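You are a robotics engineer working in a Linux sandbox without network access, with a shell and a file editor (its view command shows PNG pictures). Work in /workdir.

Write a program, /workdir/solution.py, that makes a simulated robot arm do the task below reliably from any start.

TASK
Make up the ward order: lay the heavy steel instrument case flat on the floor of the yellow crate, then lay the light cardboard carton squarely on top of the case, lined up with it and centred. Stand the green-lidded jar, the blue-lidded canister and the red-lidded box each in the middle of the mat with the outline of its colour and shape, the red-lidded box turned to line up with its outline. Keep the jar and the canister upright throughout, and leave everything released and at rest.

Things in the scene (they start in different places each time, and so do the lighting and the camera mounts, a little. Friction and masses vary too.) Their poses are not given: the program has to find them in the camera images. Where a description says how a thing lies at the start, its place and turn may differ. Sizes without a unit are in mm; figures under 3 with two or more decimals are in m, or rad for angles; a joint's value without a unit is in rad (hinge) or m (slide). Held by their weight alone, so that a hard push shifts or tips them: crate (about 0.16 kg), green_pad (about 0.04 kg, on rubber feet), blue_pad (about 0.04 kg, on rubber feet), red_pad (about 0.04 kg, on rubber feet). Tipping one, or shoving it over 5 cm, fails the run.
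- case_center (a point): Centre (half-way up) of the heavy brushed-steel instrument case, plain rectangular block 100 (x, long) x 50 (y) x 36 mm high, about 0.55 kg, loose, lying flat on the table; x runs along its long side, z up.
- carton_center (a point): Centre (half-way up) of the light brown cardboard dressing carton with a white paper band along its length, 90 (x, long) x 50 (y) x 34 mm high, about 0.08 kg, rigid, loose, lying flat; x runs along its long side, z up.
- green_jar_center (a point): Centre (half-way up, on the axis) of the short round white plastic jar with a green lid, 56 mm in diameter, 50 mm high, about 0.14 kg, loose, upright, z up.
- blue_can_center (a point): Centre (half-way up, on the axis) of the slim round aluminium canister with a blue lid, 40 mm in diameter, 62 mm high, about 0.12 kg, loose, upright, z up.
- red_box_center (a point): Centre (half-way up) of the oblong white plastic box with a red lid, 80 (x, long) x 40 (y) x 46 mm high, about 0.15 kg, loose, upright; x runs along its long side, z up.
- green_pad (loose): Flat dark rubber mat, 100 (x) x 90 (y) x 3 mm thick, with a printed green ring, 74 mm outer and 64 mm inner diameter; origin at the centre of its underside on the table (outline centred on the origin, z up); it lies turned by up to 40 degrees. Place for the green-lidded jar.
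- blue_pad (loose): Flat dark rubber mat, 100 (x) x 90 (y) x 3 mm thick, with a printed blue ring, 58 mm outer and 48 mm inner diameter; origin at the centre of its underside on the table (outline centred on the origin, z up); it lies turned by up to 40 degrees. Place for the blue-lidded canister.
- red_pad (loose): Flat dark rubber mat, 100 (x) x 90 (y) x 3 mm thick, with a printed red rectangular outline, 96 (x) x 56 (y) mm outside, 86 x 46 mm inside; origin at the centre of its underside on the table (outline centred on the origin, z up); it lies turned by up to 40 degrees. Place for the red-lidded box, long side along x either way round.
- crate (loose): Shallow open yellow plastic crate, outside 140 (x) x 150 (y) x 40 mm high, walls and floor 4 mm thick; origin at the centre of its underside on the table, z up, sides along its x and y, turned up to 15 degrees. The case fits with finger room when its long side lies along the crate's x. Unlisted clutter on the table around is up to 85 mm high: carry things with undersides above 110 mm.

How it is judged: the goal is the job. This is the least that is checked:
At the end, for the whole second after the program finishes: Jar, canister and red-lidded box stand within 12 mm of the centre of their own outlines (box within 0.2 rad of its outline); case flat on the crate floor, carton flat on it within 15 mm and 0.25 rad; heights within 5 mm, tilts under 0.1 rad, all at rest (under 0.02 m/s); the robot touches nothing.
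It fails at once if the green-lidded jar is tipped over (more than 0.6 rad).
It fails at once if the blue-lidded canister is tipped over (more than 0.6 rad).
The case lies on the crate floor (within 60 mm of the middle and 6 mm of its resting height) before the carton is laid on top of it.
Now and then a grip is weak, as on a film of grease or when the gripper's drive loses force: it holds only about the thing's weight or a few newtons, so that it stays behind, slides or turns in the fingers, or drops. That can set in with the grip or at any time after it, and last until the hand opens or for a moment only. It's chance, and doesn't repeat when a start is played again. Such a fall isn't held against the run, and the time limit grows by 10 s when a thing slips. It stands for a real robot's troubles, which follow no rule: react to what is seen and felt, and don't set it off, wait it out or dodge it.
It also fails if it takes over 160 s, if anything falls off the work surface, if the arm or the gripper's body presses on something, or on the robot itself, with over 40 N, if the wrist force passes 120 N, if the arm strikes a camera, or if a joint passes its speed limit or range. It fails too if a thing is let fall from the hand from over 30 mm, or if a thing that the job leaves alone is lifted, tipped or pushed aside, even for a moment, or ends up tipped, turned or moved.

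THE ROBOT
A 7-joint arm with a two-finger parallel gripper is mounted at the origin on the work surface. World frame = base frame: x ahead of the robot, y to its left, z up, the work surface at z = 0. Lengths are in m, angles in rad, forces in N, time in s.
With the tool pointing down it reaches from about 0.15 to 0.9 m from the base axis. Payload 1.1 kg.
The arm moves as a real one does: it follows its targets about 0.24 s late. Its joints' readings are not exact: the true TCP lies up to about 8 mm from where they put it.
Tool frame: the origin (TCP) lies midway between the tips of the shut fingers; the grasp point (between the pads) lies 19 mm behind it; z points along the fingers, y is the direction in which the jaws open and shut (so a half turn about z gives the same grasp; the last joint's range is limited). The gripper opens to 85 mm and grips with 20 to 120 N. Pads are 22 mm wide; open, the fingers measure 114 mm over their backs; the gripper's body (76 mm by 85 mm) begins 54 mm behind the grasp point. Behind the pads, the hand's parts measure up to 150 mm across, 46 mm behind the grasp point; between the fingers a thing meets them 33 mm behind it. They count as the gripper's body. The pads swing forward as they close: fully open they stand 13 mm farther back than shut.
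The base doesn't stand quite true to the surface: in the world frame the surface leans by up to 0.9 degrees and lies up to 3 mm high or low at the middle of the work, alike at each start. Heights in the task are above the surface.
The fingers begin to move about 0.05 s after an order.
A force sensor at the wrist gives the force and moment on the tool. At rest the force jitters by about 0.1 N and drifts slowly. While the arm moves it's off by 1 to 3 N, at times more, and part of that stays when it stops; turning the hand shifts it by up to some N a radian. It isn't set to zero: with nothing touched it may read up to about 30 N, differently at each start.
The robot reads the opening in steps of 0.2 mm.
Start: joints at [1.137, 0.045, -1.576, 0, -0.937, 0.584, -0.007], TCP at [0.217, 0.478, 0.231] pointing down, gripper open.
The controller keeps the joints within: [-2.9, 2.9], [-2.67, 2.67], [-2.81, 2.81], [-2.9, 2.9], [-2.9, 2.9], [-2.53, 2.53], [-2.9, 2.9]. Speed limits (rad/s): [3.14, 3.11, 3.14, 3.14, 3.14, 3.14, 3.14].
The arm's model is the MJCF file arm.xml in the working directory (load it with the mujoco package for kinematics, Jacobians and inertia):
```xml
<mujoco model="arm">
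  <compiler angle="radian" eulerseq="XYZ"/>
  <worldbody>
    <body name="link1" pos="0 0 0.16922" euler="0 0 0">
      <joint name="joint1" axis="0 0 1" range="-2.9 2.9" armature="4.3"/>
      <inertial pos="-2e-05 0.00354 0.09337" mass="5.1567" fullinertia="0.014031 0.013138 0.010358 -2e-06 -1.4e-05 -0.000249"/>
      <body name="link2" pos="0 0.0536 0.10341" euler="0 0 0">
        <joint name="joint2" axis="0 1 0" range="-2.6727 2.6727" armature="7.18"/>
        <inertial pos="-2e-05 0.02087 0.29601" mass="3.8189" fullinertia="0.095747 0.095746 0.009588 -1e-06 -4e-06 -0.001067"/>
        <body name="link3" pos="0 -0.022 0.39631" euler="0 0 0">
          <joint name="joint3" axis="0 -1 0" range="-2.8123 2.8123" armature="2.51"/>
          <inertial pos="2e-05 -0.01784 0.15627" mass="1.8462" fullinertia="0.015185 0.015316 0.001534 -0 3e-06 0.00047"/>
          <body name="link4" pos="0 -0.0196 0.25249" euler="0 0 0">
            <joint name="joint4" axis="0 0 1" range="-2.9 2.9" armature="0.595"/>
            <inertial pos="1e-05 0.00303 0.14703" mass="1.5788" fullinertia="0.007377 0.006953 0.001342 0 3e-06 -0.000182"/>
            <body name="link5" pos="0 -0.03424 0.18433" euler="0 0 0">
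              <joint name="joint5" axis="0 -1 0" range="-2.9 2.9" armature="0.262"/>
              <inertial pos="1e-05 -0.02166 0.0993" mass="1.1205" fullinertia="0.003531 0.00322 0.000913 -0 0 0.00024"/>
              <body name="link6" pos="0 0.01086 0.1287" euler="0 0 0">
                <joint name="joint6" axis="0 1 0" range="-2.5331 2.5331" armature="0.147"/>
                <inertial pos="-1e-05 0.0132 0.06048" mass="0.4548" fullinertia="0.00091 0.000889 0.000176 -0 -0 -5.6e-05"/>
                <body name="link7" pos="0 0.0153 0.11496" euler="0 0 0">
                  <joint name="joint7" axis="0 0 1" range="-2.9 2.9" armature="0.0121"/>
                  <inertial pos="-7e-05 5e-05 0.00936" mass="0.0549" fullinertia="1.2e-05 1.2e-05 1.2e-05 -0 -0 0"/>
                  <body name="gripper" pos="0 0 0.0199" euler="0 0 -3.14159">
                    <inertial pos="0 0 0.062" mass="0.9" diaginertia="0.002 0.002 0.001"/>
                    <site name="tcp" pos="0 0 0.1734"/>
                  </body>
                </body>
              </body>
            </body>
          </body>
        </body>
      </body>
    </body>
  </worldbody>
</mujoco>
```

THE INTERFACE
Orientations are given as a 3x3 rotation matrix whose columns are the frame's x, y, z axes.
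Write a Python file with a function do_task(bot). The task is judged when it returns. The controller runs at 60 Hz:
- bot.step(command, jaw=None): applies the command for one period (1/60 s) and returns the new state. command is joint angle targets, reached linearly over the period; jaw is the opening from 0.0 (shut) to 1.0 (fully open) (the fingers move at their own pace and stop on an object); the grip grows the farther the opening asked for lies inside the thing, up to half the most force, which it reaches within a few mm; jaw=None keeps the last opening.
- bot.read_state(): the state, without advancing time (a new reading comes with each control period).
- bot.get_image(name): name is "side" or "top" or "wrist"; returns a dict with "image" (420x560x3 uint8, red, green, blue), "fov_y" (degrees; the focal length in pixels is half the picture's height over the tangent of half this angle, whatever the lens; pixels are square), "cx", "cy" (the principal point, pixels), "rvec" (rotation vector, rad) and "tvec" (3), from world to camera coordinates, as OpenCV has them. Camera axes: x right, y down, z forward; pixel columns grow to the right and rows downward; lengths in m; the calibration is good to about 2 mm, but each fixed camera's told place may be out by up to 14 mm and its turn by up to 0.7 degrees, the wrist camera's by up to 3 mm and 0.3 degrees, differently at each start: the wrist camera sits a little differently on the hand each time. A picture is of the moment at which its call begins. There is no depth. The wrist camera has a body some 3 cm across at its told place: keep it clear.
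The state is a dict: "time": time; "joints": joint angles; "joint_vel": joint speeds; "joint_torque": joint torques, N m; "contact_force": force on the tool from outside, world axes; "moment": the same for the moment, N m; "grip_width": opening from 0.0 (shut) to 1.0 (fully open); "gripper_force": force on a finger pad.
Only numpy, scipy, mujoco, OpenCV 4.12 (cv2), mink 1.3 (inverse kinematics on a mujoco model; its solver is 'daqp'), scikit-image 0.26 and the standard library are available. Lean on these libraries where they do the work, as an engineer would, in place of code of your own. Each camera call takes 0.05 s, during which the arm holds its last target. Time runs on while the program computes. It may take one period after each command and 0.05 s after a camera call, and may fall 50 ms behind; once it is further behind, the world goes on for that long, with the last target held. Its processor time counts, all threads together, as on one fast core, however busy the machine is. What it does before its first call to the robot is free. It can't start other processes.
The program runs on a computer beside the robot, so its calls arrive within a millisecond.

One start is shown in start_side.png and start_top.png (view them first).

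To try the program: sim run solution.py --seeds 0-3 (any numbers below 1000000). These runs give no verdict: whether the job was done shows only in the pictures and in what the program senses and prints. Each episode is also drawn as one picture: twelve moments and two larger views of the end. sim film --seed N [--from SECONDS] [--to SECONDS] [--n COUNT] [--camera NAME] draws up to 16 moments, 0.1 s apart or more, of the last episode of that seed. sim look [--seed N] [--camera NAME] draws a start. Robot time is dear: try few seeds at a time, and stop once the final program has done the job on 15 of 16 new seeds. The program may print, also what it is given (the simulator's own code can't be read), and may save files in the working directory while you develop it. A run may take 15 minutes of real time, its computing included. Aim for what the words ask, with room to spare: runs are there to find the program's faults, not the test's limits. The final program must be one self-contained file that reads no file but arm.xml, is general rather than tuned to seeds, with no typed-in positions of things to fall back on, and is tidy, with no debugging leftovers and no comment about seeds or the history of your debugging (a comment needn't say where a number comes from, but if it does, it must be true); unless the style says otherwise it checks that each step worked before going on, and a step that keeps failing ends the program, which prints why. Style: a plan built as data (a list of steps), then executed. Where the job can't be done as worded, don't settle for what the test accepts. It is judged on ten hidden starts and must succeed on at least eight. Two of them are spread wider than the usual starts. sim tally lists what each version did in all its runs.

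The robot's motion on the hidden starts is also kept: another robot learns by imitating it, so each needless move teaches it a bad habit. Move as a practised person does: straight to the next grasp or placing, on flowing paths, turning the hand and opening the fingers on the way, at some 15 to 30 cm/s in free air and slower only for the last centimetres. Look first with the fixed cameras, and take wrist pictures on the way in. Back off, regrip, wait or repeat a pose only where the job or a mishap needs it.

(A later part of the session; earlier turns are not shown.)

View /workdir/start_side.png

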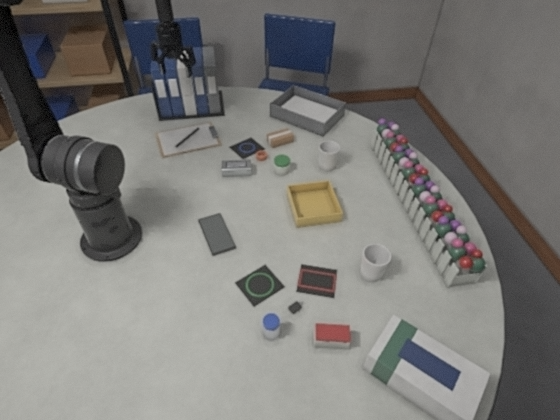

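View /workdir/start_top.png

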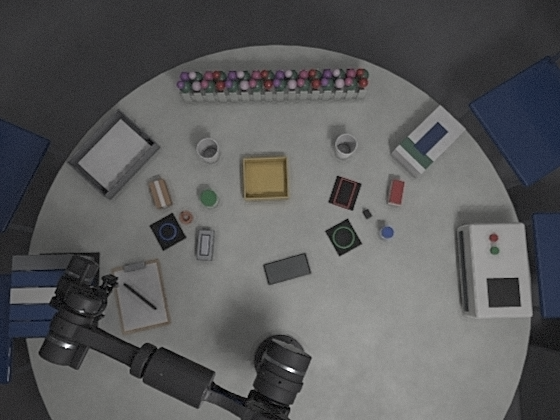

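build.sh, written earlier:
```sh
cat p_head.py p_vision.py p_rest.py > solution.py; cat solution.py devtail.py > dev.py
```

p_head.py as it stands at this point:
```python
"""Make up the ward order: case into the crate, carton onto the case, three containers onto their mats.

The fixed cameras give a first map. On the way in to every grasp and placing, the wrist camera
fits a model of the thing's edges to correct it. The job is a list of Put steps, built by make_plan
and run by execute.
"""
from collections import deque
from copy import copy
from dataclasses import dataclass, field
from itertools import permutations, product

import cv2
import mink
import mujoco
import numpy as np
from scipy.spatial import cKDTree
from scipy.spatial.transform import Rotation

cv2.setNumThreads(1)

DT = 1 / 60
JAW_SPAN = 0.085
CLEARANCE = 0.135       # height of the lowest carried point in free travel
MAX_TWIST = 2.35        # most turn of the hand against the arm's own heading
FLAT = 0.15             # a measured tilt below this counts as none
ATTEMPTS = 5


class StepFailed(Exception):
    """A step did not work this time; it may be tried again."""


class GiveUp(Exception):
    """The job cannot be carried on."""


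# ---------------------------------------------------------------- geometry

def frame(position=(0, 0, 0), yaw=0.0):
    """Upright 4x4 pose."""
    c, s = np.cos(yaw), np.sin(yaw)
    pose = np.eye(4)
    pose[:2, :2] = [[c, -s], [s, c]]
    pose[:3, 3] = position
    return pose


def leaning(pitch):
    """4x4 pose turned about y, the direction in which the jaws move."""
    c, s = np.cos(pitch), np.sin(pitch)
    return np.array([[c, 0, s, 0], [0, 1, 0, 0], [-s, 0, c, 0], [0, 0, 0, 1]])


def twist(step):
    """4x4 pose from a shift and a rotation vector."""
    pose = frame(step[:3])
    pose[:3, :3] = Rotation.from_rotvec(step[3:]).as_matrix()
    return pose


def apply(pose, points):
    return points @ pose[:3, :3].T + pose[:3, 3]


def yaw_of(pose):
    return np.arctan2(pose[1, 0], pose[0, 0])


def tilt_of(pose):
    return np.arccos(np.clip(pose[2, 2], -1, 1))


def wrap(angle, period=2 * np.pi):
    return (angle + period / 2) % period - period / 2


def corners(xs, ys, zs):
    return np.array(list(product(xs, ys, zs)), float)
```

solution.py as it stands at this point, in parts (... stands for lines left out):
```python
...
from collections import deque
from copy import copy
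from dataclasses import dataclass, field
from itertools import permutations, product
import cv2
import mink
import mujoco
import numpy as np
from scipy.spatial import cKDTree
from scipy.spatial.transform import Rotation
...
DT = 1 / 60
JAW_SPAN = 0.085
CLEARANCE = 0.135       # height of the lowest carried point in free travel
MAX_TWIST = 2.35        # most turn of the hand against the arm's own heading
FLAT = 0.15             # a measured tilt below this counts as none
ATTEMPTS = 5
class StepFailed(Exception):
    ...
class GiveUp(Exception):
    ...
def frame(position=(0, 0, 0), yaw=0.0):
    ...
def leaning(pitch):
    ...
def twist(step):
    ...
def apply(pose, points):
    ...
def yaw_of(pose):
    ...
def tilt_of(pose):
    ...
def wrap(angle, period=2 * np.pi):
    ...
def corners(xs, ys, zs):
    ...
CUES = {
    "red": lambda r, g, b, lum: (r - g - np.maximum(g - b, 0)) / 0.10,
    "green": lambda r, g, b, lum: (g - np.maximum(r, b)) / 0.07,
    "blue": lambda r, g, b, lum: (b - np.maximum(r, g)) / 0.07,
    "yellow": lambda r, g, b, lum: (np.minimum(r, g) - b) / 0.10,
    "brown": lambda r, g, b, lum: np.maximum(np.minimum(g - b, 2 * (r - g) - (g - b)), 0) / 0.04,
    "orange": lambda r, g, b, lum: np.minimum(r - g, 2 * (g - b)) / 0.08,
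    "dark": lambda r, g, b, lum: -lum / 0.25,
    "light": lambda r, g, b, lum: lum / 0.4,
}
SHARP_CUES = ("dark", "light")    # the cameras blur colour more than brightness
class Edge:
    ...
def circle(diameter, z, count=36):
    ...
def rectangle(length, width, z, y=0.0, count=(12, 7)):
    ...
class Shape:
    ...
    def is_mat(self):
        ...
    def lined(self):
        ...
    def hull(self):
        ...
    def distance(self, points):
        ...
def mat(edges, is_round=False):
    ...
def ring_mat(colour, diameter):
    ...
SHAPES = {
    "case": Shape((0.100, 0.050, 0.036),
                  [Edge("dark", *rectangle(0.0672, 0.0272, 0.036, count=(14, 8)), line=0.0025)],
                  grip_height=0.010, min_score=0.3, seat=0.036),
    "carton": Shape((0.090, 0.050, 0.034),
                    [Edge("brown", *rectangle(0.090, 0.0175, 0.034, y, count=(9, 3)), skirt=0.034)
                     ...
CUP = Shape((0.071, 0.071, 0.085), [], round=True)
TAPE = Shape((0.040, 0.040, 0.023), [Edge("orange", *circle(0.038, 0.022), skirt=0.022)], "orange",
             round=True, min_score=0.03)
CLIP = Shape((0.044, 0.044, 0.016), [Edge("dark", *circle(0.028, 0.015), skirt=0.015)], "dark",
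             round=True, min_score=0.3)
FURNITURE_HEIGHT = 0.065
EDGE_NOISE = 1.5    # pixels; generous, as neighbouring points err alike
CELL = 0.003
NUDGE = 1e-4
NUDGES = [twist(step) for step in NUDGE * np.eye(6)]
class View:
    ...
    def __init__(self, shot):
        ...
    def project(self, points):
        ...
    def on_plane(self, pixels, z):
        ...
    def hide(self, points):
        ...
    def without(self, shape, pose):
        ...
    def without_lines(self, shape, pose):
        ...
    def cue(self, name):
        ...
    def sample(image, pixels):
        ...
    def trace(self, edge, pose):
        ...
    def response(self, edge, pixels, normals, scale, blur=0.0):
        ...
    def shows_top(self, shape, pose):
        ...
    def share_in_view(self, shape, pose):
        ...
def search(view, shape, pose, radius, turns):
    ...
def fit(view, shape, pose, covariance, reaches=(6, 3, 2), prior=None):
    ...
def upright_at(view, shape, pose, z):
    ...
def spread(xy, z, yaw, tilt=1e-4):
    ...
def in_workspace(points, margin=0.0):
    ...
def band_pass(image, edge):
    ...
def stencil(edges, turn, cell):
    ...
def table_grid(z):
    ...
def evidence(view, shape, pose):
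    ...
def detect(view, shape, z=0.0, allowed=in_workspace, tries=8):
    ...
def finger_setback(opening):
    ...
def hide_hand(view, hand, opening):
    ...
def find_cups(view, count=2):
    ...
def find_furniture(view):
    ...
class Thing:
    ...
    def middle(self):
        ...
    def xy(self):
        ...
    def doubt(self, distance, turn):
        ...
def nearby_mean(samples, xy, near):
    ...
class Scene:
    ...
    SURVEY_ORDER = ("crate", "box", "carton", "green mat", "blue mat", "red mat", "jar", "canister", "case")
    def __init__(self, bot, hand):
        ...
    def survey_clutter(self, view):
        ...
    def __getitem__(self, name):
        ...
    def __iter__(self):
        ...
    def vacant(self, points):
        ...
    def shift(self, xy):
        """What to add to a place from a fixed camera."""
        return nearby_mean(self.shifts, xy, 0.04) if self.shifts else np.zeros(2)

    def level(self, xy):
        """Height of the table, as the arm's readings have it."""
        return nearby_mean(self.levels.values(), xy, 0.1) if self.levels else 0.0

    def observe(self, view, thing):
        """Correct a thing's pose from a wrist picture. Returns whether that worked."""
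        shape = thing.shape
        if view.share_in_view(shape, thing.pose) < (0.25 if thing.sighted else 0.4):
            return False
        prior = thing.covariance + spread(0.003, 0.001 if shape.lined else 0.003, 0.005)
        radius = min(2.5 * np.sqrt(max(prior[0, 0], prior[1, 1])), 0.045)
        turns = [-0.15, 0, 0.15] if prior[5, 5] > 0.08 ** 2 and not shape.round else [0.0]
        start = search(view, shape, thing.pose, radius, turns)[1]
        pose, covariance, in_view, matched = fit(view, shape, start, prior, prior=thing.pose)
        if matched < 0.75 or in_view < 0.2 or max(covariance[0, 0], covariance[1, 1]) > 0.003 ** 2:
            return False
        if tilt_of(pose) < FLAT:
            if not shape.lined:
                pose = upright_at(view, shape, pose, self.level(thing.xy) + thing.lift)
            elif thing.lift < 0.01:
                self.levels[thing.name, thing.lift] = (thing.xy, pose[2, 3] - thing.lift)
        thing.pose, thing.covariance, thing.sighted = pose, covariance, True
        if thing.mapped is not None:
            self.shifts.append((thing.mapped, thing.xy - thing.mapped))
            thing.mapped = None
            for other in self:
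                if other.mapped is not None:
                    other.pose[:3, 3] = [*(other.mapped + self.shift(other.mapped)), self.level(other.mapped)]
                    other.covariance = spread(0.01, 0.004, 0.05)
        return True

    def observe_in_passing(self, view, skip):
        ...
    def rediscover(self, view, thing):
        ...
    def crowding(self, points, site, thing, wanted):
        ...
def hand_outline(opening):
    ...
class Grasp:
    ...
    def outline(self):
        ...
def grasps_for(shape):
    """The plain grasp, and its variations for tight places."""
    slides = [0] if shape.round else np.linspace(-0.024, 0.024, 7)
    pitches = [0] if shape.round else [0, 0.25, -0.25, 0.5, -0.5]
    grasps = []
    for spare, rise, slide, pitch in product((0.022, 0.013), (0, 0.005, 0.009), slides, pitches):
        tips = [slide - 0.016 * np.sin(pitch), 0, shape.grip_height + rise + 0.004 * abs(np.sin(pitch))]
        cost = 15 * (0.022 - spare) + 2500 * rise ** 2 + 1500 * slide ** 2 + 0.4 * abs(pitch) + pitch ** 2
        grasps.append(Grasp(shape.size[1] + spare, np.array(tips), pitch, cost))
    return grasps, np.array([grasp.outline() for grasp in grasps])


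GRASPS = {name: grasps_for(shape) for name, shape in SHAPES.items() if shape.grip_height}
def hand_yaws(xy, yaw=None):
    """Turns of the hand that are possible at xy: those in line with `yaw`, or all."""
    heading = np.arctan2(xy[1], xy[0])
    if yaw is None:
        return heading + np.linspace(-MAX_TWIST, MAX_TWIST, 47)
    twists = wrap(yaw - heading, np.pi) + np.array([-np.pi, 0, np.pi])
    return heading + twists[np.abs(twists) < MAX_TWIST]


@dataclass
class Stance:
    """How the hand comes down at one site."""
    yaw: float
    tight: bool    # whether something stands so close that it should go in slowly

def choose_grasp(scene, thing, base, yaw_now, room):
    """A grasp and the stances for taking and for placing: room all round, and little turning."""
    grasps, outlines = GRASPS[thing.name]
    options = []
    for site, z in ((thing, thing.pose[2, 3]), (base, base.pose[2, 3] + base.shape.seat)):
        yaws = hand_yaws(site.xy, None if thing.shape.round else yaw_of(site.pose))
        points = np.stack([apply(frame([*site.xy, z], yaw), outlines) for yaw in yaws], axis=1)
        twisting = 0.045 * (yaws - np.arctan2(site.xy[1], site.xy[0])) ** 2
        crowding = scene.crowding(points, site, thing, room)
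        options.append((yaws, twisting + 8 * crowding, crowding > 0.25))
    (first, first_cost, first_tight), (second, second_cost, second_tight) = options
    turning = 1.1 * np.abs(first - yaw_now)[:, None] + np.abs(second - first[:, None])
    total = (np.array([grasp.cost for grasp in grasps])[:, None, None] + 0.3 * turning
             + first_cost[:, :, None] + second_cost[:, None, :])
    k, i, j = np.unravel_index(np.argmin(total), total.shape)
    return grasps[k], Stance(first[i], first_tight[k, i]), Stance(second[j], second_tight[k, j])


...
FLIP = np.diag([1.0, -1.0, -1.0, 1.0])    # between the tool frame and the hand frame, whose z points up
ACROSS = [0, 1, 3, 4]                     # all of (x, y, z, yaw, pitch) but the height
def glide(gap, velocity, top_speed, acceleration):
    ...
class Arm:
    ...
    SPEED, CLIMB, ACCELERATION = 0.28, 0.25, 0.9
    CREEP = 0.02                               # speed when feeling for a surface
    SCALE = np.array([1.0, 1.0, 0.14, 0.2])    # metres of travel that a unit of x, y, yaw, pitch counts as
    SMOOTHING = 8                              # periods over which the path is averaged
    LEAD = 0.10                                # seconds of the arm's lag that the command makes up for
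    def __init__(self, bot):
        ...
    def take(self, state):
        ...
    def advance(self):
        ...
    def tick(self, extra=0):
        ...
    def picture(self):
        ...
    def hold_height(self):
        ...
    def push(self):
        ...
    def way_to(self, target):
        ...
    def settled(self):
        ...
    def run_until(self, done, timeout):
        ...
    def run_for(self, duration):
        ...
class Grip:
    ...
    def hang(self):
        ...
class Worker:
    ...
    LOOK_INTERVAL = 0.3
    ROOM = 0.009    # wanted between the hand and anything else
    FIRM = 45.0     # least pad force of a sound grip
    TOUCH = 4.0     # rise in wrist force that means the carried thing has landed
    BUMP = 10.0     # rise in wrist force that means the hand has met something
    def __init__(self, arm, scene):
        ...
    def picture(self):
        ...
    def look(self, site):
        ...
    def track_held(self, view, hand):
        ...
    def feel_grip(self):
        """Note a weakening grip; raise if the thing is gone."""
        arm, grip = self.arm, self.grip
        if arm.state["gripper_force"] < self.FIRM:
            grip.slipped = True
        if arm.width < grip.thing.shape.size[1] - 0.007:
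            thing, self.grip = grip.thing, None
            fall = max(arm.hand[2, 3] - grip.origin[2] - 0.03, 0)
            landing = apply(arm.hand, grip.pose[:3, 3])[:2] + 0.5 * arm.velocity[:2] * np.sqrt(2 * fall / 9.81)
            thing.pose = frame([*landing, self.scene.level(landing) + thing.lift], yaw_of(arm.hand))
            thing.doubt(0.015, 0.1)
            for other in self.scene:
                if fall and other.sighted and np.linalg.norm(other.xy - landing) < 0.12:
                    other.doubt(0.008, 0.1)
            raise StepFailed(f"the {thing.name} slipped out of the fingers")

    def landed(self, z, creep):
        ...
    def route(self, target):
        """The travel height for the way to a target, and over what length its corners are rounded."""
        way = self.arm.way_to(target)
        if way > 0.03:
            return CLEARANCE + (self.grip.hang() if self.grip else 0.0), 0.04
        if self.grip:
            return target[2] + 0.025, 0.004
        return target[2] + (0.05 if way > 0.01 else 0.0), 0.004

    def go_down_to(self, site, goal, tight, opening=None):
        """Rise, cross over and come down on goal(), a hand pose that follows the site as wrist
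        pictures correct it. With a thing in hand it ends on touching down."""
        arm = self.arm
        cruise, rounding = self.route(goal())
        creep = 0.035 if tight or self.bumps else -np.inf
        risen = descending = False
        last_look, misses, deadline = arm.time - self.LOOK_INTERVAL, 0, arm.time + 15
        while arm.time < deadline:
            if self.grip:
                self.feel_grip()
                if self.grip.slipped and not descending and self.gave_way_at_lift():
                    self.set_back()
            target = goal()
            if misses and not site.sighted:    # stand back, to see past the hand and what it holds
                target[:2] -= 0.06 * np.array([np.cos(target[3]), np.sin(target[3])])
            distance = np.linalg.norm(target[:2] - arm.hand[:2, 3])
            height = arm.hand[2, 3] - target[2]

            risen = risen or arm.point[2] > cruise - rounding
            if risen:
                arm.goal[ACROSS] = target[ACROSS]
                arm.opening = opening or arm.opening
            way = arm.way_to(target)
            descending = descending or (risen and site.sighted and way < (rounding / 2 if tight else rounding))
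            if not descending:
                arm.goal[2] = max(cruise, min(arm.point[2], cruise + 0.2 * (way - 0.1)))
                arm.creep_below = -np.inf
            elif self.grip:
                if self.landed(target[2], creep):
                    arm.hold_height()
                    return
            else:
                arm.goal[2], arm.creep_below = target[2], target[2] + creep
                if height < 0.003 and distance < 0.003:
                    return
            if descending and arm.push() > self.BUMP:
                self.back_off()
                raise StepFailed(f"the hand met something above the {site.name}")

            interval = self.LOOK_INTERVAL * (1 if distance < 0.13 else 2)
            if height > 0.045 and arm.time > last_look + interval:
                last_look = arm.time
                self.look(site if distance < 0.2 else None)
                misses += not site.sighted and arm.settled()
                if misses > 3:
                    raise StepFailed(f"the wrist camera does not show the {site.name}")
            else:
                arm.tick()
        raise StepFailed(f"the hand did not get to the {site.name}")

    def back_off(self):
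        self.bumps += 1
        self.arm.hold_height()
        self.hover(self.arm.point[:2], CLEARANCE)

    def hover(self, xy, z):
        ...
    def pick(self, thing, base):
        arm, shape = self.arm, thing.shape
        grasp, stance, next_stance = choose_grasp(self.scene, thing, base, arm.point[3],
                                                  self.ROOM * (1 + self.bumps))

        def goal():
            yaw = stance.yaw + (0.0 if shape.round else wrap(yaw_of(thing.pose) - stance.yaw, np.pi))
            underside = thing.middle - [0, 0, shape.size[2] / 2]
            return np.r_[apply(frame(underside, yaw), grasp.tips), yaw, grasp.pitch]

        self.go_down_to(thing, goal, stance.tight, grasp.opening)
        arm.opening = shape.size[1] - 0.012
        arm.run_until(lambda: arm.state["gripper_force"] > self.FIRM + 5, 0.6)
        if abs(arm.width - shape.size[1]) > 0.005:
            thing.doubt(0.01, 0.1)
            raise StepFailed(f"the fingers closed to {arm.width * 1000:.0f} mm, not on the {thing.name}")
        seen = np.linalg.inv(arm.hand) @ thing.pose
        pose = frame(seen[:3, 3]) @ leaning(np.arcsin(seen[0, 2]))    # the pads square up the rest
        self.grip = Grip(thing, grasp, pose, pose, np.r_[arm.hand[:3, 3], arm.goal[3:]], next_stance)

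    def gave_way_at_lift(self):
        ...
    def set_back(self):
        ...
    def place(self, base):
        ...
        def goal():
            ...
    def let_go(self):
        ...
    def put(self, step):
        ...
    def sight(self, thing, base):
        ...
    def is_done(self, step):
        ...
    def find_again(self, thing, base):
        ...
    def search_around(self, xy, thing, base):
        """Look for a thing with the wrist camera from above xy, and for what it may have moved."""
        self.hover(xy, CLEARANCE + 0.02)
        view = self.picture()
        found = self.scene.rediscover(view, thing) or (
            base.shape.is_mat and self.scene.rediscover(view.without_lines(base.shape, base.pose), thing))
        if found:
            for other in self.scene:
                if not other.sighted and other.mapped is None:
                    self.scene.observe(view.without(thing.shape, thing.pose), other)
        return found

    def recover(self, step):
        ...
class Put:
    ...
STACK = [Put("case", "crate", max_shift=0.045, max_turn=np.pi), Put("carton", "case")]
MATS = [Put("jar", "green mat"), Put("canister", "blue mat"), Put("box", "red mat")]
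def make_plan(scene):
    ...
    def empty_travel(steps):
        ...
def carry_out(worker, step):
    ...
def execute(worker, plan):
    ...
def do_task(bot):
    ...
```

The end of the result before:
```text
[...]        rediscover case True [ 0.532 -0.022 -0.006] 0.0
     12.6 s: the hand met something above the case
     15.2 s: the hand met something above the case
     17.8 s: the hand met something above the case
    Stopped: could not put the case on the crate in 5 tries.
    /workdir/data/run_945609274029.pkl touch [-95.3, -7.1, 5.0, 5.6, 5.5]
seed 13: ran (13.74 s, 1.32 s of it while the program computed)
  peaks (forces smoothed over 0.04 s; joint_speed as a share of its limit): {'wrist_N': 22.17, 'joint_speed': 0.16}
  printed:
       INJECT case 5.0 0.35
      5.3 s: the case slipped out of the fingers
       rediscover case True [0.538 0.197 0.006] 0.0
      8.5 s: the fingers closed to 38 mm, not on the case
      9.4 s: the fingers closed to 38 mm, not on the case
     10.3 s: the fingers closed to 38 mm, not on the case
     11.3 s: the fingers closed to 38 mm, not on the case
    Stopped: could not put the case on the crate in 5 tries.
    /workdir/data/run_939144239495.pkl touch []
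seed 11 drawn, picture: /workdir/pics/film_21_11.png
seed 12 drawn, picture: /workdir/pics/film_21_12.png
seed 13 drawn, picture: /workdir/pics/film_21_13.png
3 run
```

```bash
cd /workdir; python rep.py data/run_958954770844.pkl 7 34 >/dev/null; cp m.png a.png;python rep.py data/run_945609274029.pkl 7 28 >/dev/null; cp m.png b.png;python rep.py data/run_939144239495.pkl 6 28 >/dev/null;python -c "
import cv2,numpy as np
cv2.imwrite('m.png',np.vstack([cv2.imread(f) for f in ('a.png','b.png','m.png')]))"
```

View /workdir/m.png

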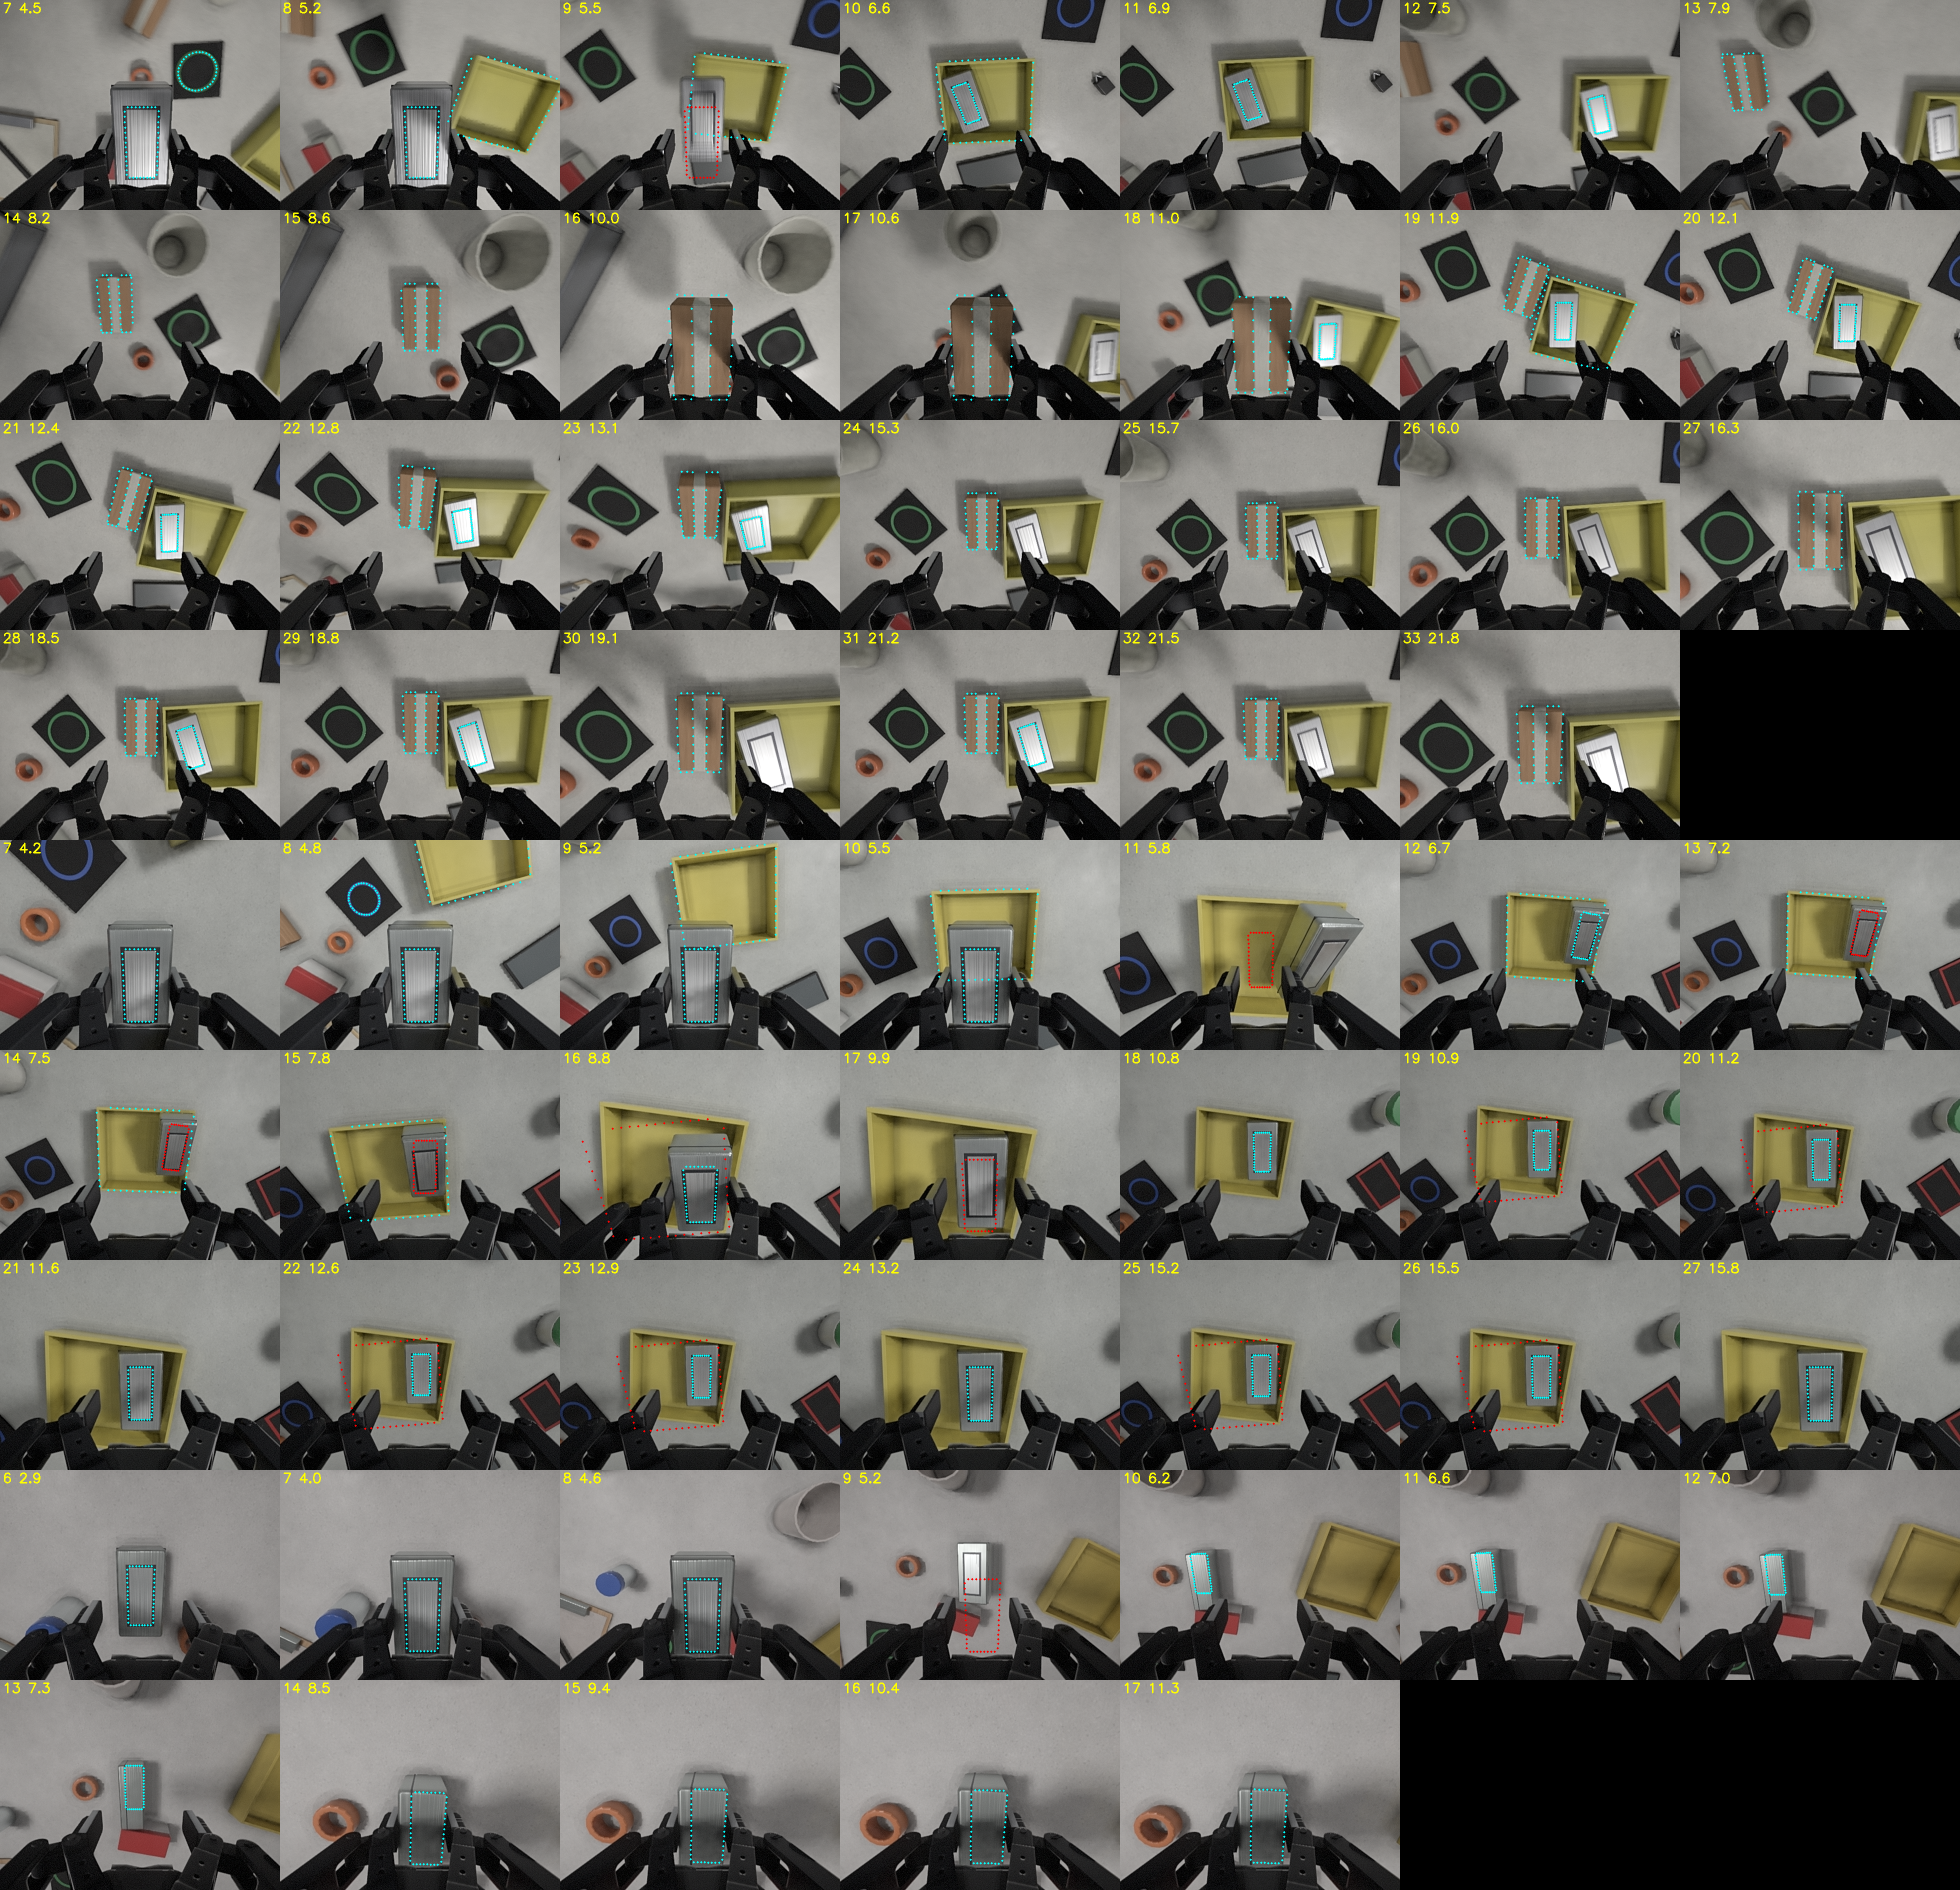

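```bash
cd /workdir; python - <<'E'
def sub(s,a,b):
    assert a in s,a
    return s.replace(a,b)
h=open('p_head.py').read();h=sub(h,'CLEARANCE = 0.135 ','CLEARANCE = 0.128 ');open('p_head.py','w').write(h)
s=open('p_rest.py').read()
s=sub(s,'np.linspace(-0.024, 0.024, 7)','np.linspace(-1, 1, 9) * min(0.032, shape.size[0] / 2 - 0.013)')
s=sub(s,'(0, 0.005, 0.009), slides','(0, 0.005, 0.010), slides')
s=sub(s,'''            for other in self.scene:
                if fall and other.sighted and np.linalg.norm(other.xy - landing) < 0.12:
                    other.doubt(0.008, 0.1)
''','''            if fall:
                self.scene.doubt_around(landing)
                self.hover(landing, CLEARANCE + 0.02)
                arm.run_for(0.3)    # for it to come to rest
''')
s=sub(s,'''    def observe(self, view, thing):''','''    def doubt_around(self, xy):
        """Something was knocked here, so what stands near has to be seen afresh."""
        for thing in self:
            if thing.sighted and np.linalg.norm(thing.xy - xy) < 0.07 + thing.shape.size[0] / 2:
                thing.doubt(0.012, 0.1)

    def observe(self, view, thing):''')
s=sub(s,'''        self.arm.hold_height()
        self.hover(self.arm.point[:2], CLEARANCE)''','''        self.arm.hold_height()
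        self.scene.doubt_around(self.arm.point[:2])
        self.hover(self.arm.point[:2], CLEARANCE)''')
s=sub(s,'''        if self.grip:
            if not base.sighted:
                self.find_again(base, thing)
        elif not thing.sighted:
            self.arm.opening = max(self.arm.opening, thing.shape.size[1] + 0.013)
            self.find_again(thing, base)
''','''        if self.grip:
            if not base.sighted:
                self.find_again(base, thing)
        elif not thing.sighted:
            self.arm.opening = max(self.arm.opening, thing.shape.size[1] + 0.013)
            self.find_again(thing, base)
            if not base.sighted and np.linalg.norm(thing.xy - base.xy) < 0.08:
                self.scene.rediscover(self.picture().without(thing.shape, thing.pose), base)
''')
s=sub(s,'''            thing.doubt(0.01, 0.1)
            raise StepFailed(f"the fingers closed''','''            thing.doubt(0.01, 0.1)
            arm.opening = grasp.opening
            arm.run_for(0.2)
            self.back_off()
            raise StepFailed(f"the fingers closed''')
s=sub(s,'''    tight: bool    # whether something stands so close that it should go in slowly
''','''    crowding: float

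    @property
    def tight(self):
        """Whether something stands so close that the hand should go in slowly."""
        return self.crowding > 0.25
''')
s=sub(s,'crowding, crowding > 0.25))','crowding, crowding))').replace('first_tight','first_crowding').replace('second_tight','second_crowding')
s=sub(s,'''                                                  self.ROOM * (1 + self.bumps))
''','''                                                  self.ROOM * (1 + self.bumps))
        if stance.crowding > 2.5:
            raise GiveUp(f"there is no room for the fingers round the {thing.name}")
''')
open('p_rest.py','w').write(s)
E
sh build.sh; sim run dev.py --seeds 200-209 | grep -v drawn
```

```text
seed 200: ran (33.82 s, 0.92 s of it while the program computed)
  peaks (forces smoothed over 0.04 s; joint_speed as a share of its limit): {'wrist_N': 25.77, 'joint_speed': 0.46}
  printed:
      7.4 s: the case is on the crate, 2.0 mm off centre
     14.1 s: the carton is on the case, 0.8 mm off centre
     20.4 s: the canister is on the blue mat, 2.7 mm off centre
     26.4 s: the jar is on the green mat, 1.3 mm off centre
     31.9 s: the box is on the red mat, 0.7 mm off centre
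    /workdir/data/run_78805856639.pkl touch [-0.6, -0.7, -0.4, -0.7, 1.2]
seed 201: ran (33.1 s, 0.98 s of it while the program computed)
  peaks (forces smoothed over 0.04 s; joint_speed as a share of its limit): {'wrist_N': 29.64, 'joint_speed': 0.42}
  printed:
      7.4 s: the case is on the crate, 1.6 mm off centre
     14.7 s: the carton is on the case, 2.0 mm off centre
     20.0 s: the jar is on the green mat, 2.1 mm off centre
     26.0 s: the canister is on the blue mat, 4.2 mm off centre
     31.1 s: the box is on the red mat, 0.5 mm off centre
    /workdir/data/run_57279588462.pkl touch [0.6, -1.1, -0.7, 0.1, 1.6]
seed 202: ran (37.87 s, 1.05 s of it while the program computed)
  peaks (forces smoothed over 0.04 s; joint_speed as a share of its limit): {'wrist_N': 23.97, 'joint_speed': 0.22}
  printed:
      7.0 s: the case is on the crate, 0.5 mm off centre
     12.1 s: the carton is on the case, 1.4 mm off centre
     18.2 s: the jar is on the green mat, 1.5 mm off centre
     25.4 s: the canister is on the blue mat, 1.8 mm off centre
     29.8 s: the grip on the box gave way
     35.9 s: the box is on the red mat, 1.4 mm off centre
    /workdir/data/run_67665588150.pkl touch [4.4, -0.4, 0.1, -0.3, -146.2, -7.0, 2.1]
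seed 203: ran (34.38 s, 1.07 s of it while the program computed)
  peaks (forces smoothed over 0.04 s; joint_speed as a share of its limit): {'wrist_N': 30.2, 'joint_speed': 0.47}
  printed:
      8.3 s: the case is on the crate, 1.5 mm off centre
     14.4 s: the carton is on the case, 0.5 mm off centre
     20.4 s: the box is on the red mat, 1.0 mm off centre
     26.9 s: the jar is on the green mat, 2.9 mm off centre
     32.4 s: the canister is on the blue mat, 2.0 mm off centre
    /workdir/data/run_78387399629.pkl touch [-2.2, 0.6, 2.6, -0.6, -0.4]
seed 204: ran (39.9 s, 1.02 s of it while the program computed)
  peaks (forces smoothed over 0.04 s; joint_speed as a share of its limit): {'wrist_N': 28.74, 'joint_speed': 0.27}
  printed:
     10.2 s: the case is on the crate, 1.3 mm off centre
     16.6 s: the carton is on the case, 0.7 mm off centre
     19.0 s: the grip on the canister gave way
     23.2 s: the canister is on the blue mat, 1.7 mm off centre
     29.2 s: the jar is on the green mat, 0.5 mm off centre
     31.7 s: the grip on the box gave way
     37.9 s: the box is on the red mat, 2.7 mm off centre
    /workdir/data/run_113682056674.pkl touch [0.5, -1.7, -145.3, -7.1, 1.9, -0.6, -146.3, -7.1, 4.3]
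seed 205: ran (34.82 s, 0.97 s of it while the program computed)
  peaks (forces smoothed over 0.04 s; joint_speed as a share of its limit): {'wrist_N': 26.64, 'joint_speed': 0.41}
  printed:
      7.7 s: the case is on the crate, 1.8 mm off centre
     14.1 s: the carton is on the case, 1.3 mm off centre
     20.6 s: the box is on the red mat, 1.0 mm off centre
     27.5 s: the jar is on the green mat, 0.7 mm off centre
     32.9 s: the canister is on the blue mat, 0.9 mm off centre
    /workdir/data/run_136083663137.pkl touch [5.1, -0.7, -0.1, -2.1, -0.8]
seed 206: ran (33.8 s, 0.95 s of it while the program computed)
  peaks (forces smoothed over 0.04 s; joint_speed as a share of its limit): {'wrist_N': 28.9, 'joint_speed': 0.31}
  printed:
      9.2 s: the case is on the crate, 1.6 mm off centre
     15.8 s: the carton is on the case, 0.5 mm off centre
     21.1 s: the canister is on the blue mat, 3.3 mm off centre
     26.9 s: the jar is on the green mat, 1.8 mm off centre
     31.8 s: the box is on the red mat, 0.9 mm off centre
    /workdir/data/run_141797918714.pkl touch [-0.1, -2.5, 0.5, 1.0, 2.1]
seed 207: ran (34.98 s, 0.97 s of it while the program computed)
  peaks (forces smoothed over 0.04 s; joint_speed as a share of its limit): {'wrist_N': 30.0, 'joint_speed': 0.32}
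  printed:
      7.0 s: the case is on the crate, 0.7 mm off centre
     13.1 s: the carton is on the case, 1.6 mm off centre
     17.6 s: the grip on the box gave way
     21.1 s: the box is on the red mat, 0.8 mm off centre
     28.0 s: the canister is on the blue mat, 1.1 mm off centre
     33.0 s: the jar is on the green mat, 1.4 mm off centre
    /workdir/data/run_125396884513.pkl touch [-0.2, -1.4, -61.1, -6.1, 1.0, -1.5, 1.2]
seed 208: ran (34.49 s, 0.99 s of it while the program computed)
  peaks (forces smoothed over 0.04 s; joint_speed as a share of its limit): {'wrist_N': 30.32, 'joint_speed': 0.43}
  printed:
      6.9 s: the case is on the crate, 1.1 mm off centre
     12.1 s: the carton is on the case, 0.3 mm off centre
     18.3 s: the jar is on the green mat, 0.5 mm off centre
     24.9 s: the canister is on the blue mat, 2.7 mm off centre
     32.5 s: the box is on the red mat, 1.1 mm off centre
    /workdir/data/run_157754139507.pkl touch [-0.8, 0.6, -1.0, 0.7, 1.8]
seed 209: ran (39.85 s, 0.93 s of it while the program computed)
  peaks (forces smoothed over 0.04 s; joint_speed as a share of its limit): {'wrist_N': 31.28, 'joint_speed': 0.63}
  printed:
      8.4 s: the case is on the crate, 2.4 mm off centre
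     13.7 s: the carton is on the case, 1.0 mm off centre
     21.5 s: the box is on the red mat, 1.8 mm off centre
     29.2 s: the canister is on the blue mat, 0.4 mm off centre
     37.9 s: the jar is on the green mat, 0.4 mm off centre
    /workdir/data/run_168722792562.pkl touch [1.3, 0.0, 0.7, 0.3, -0.4]
10 run
```

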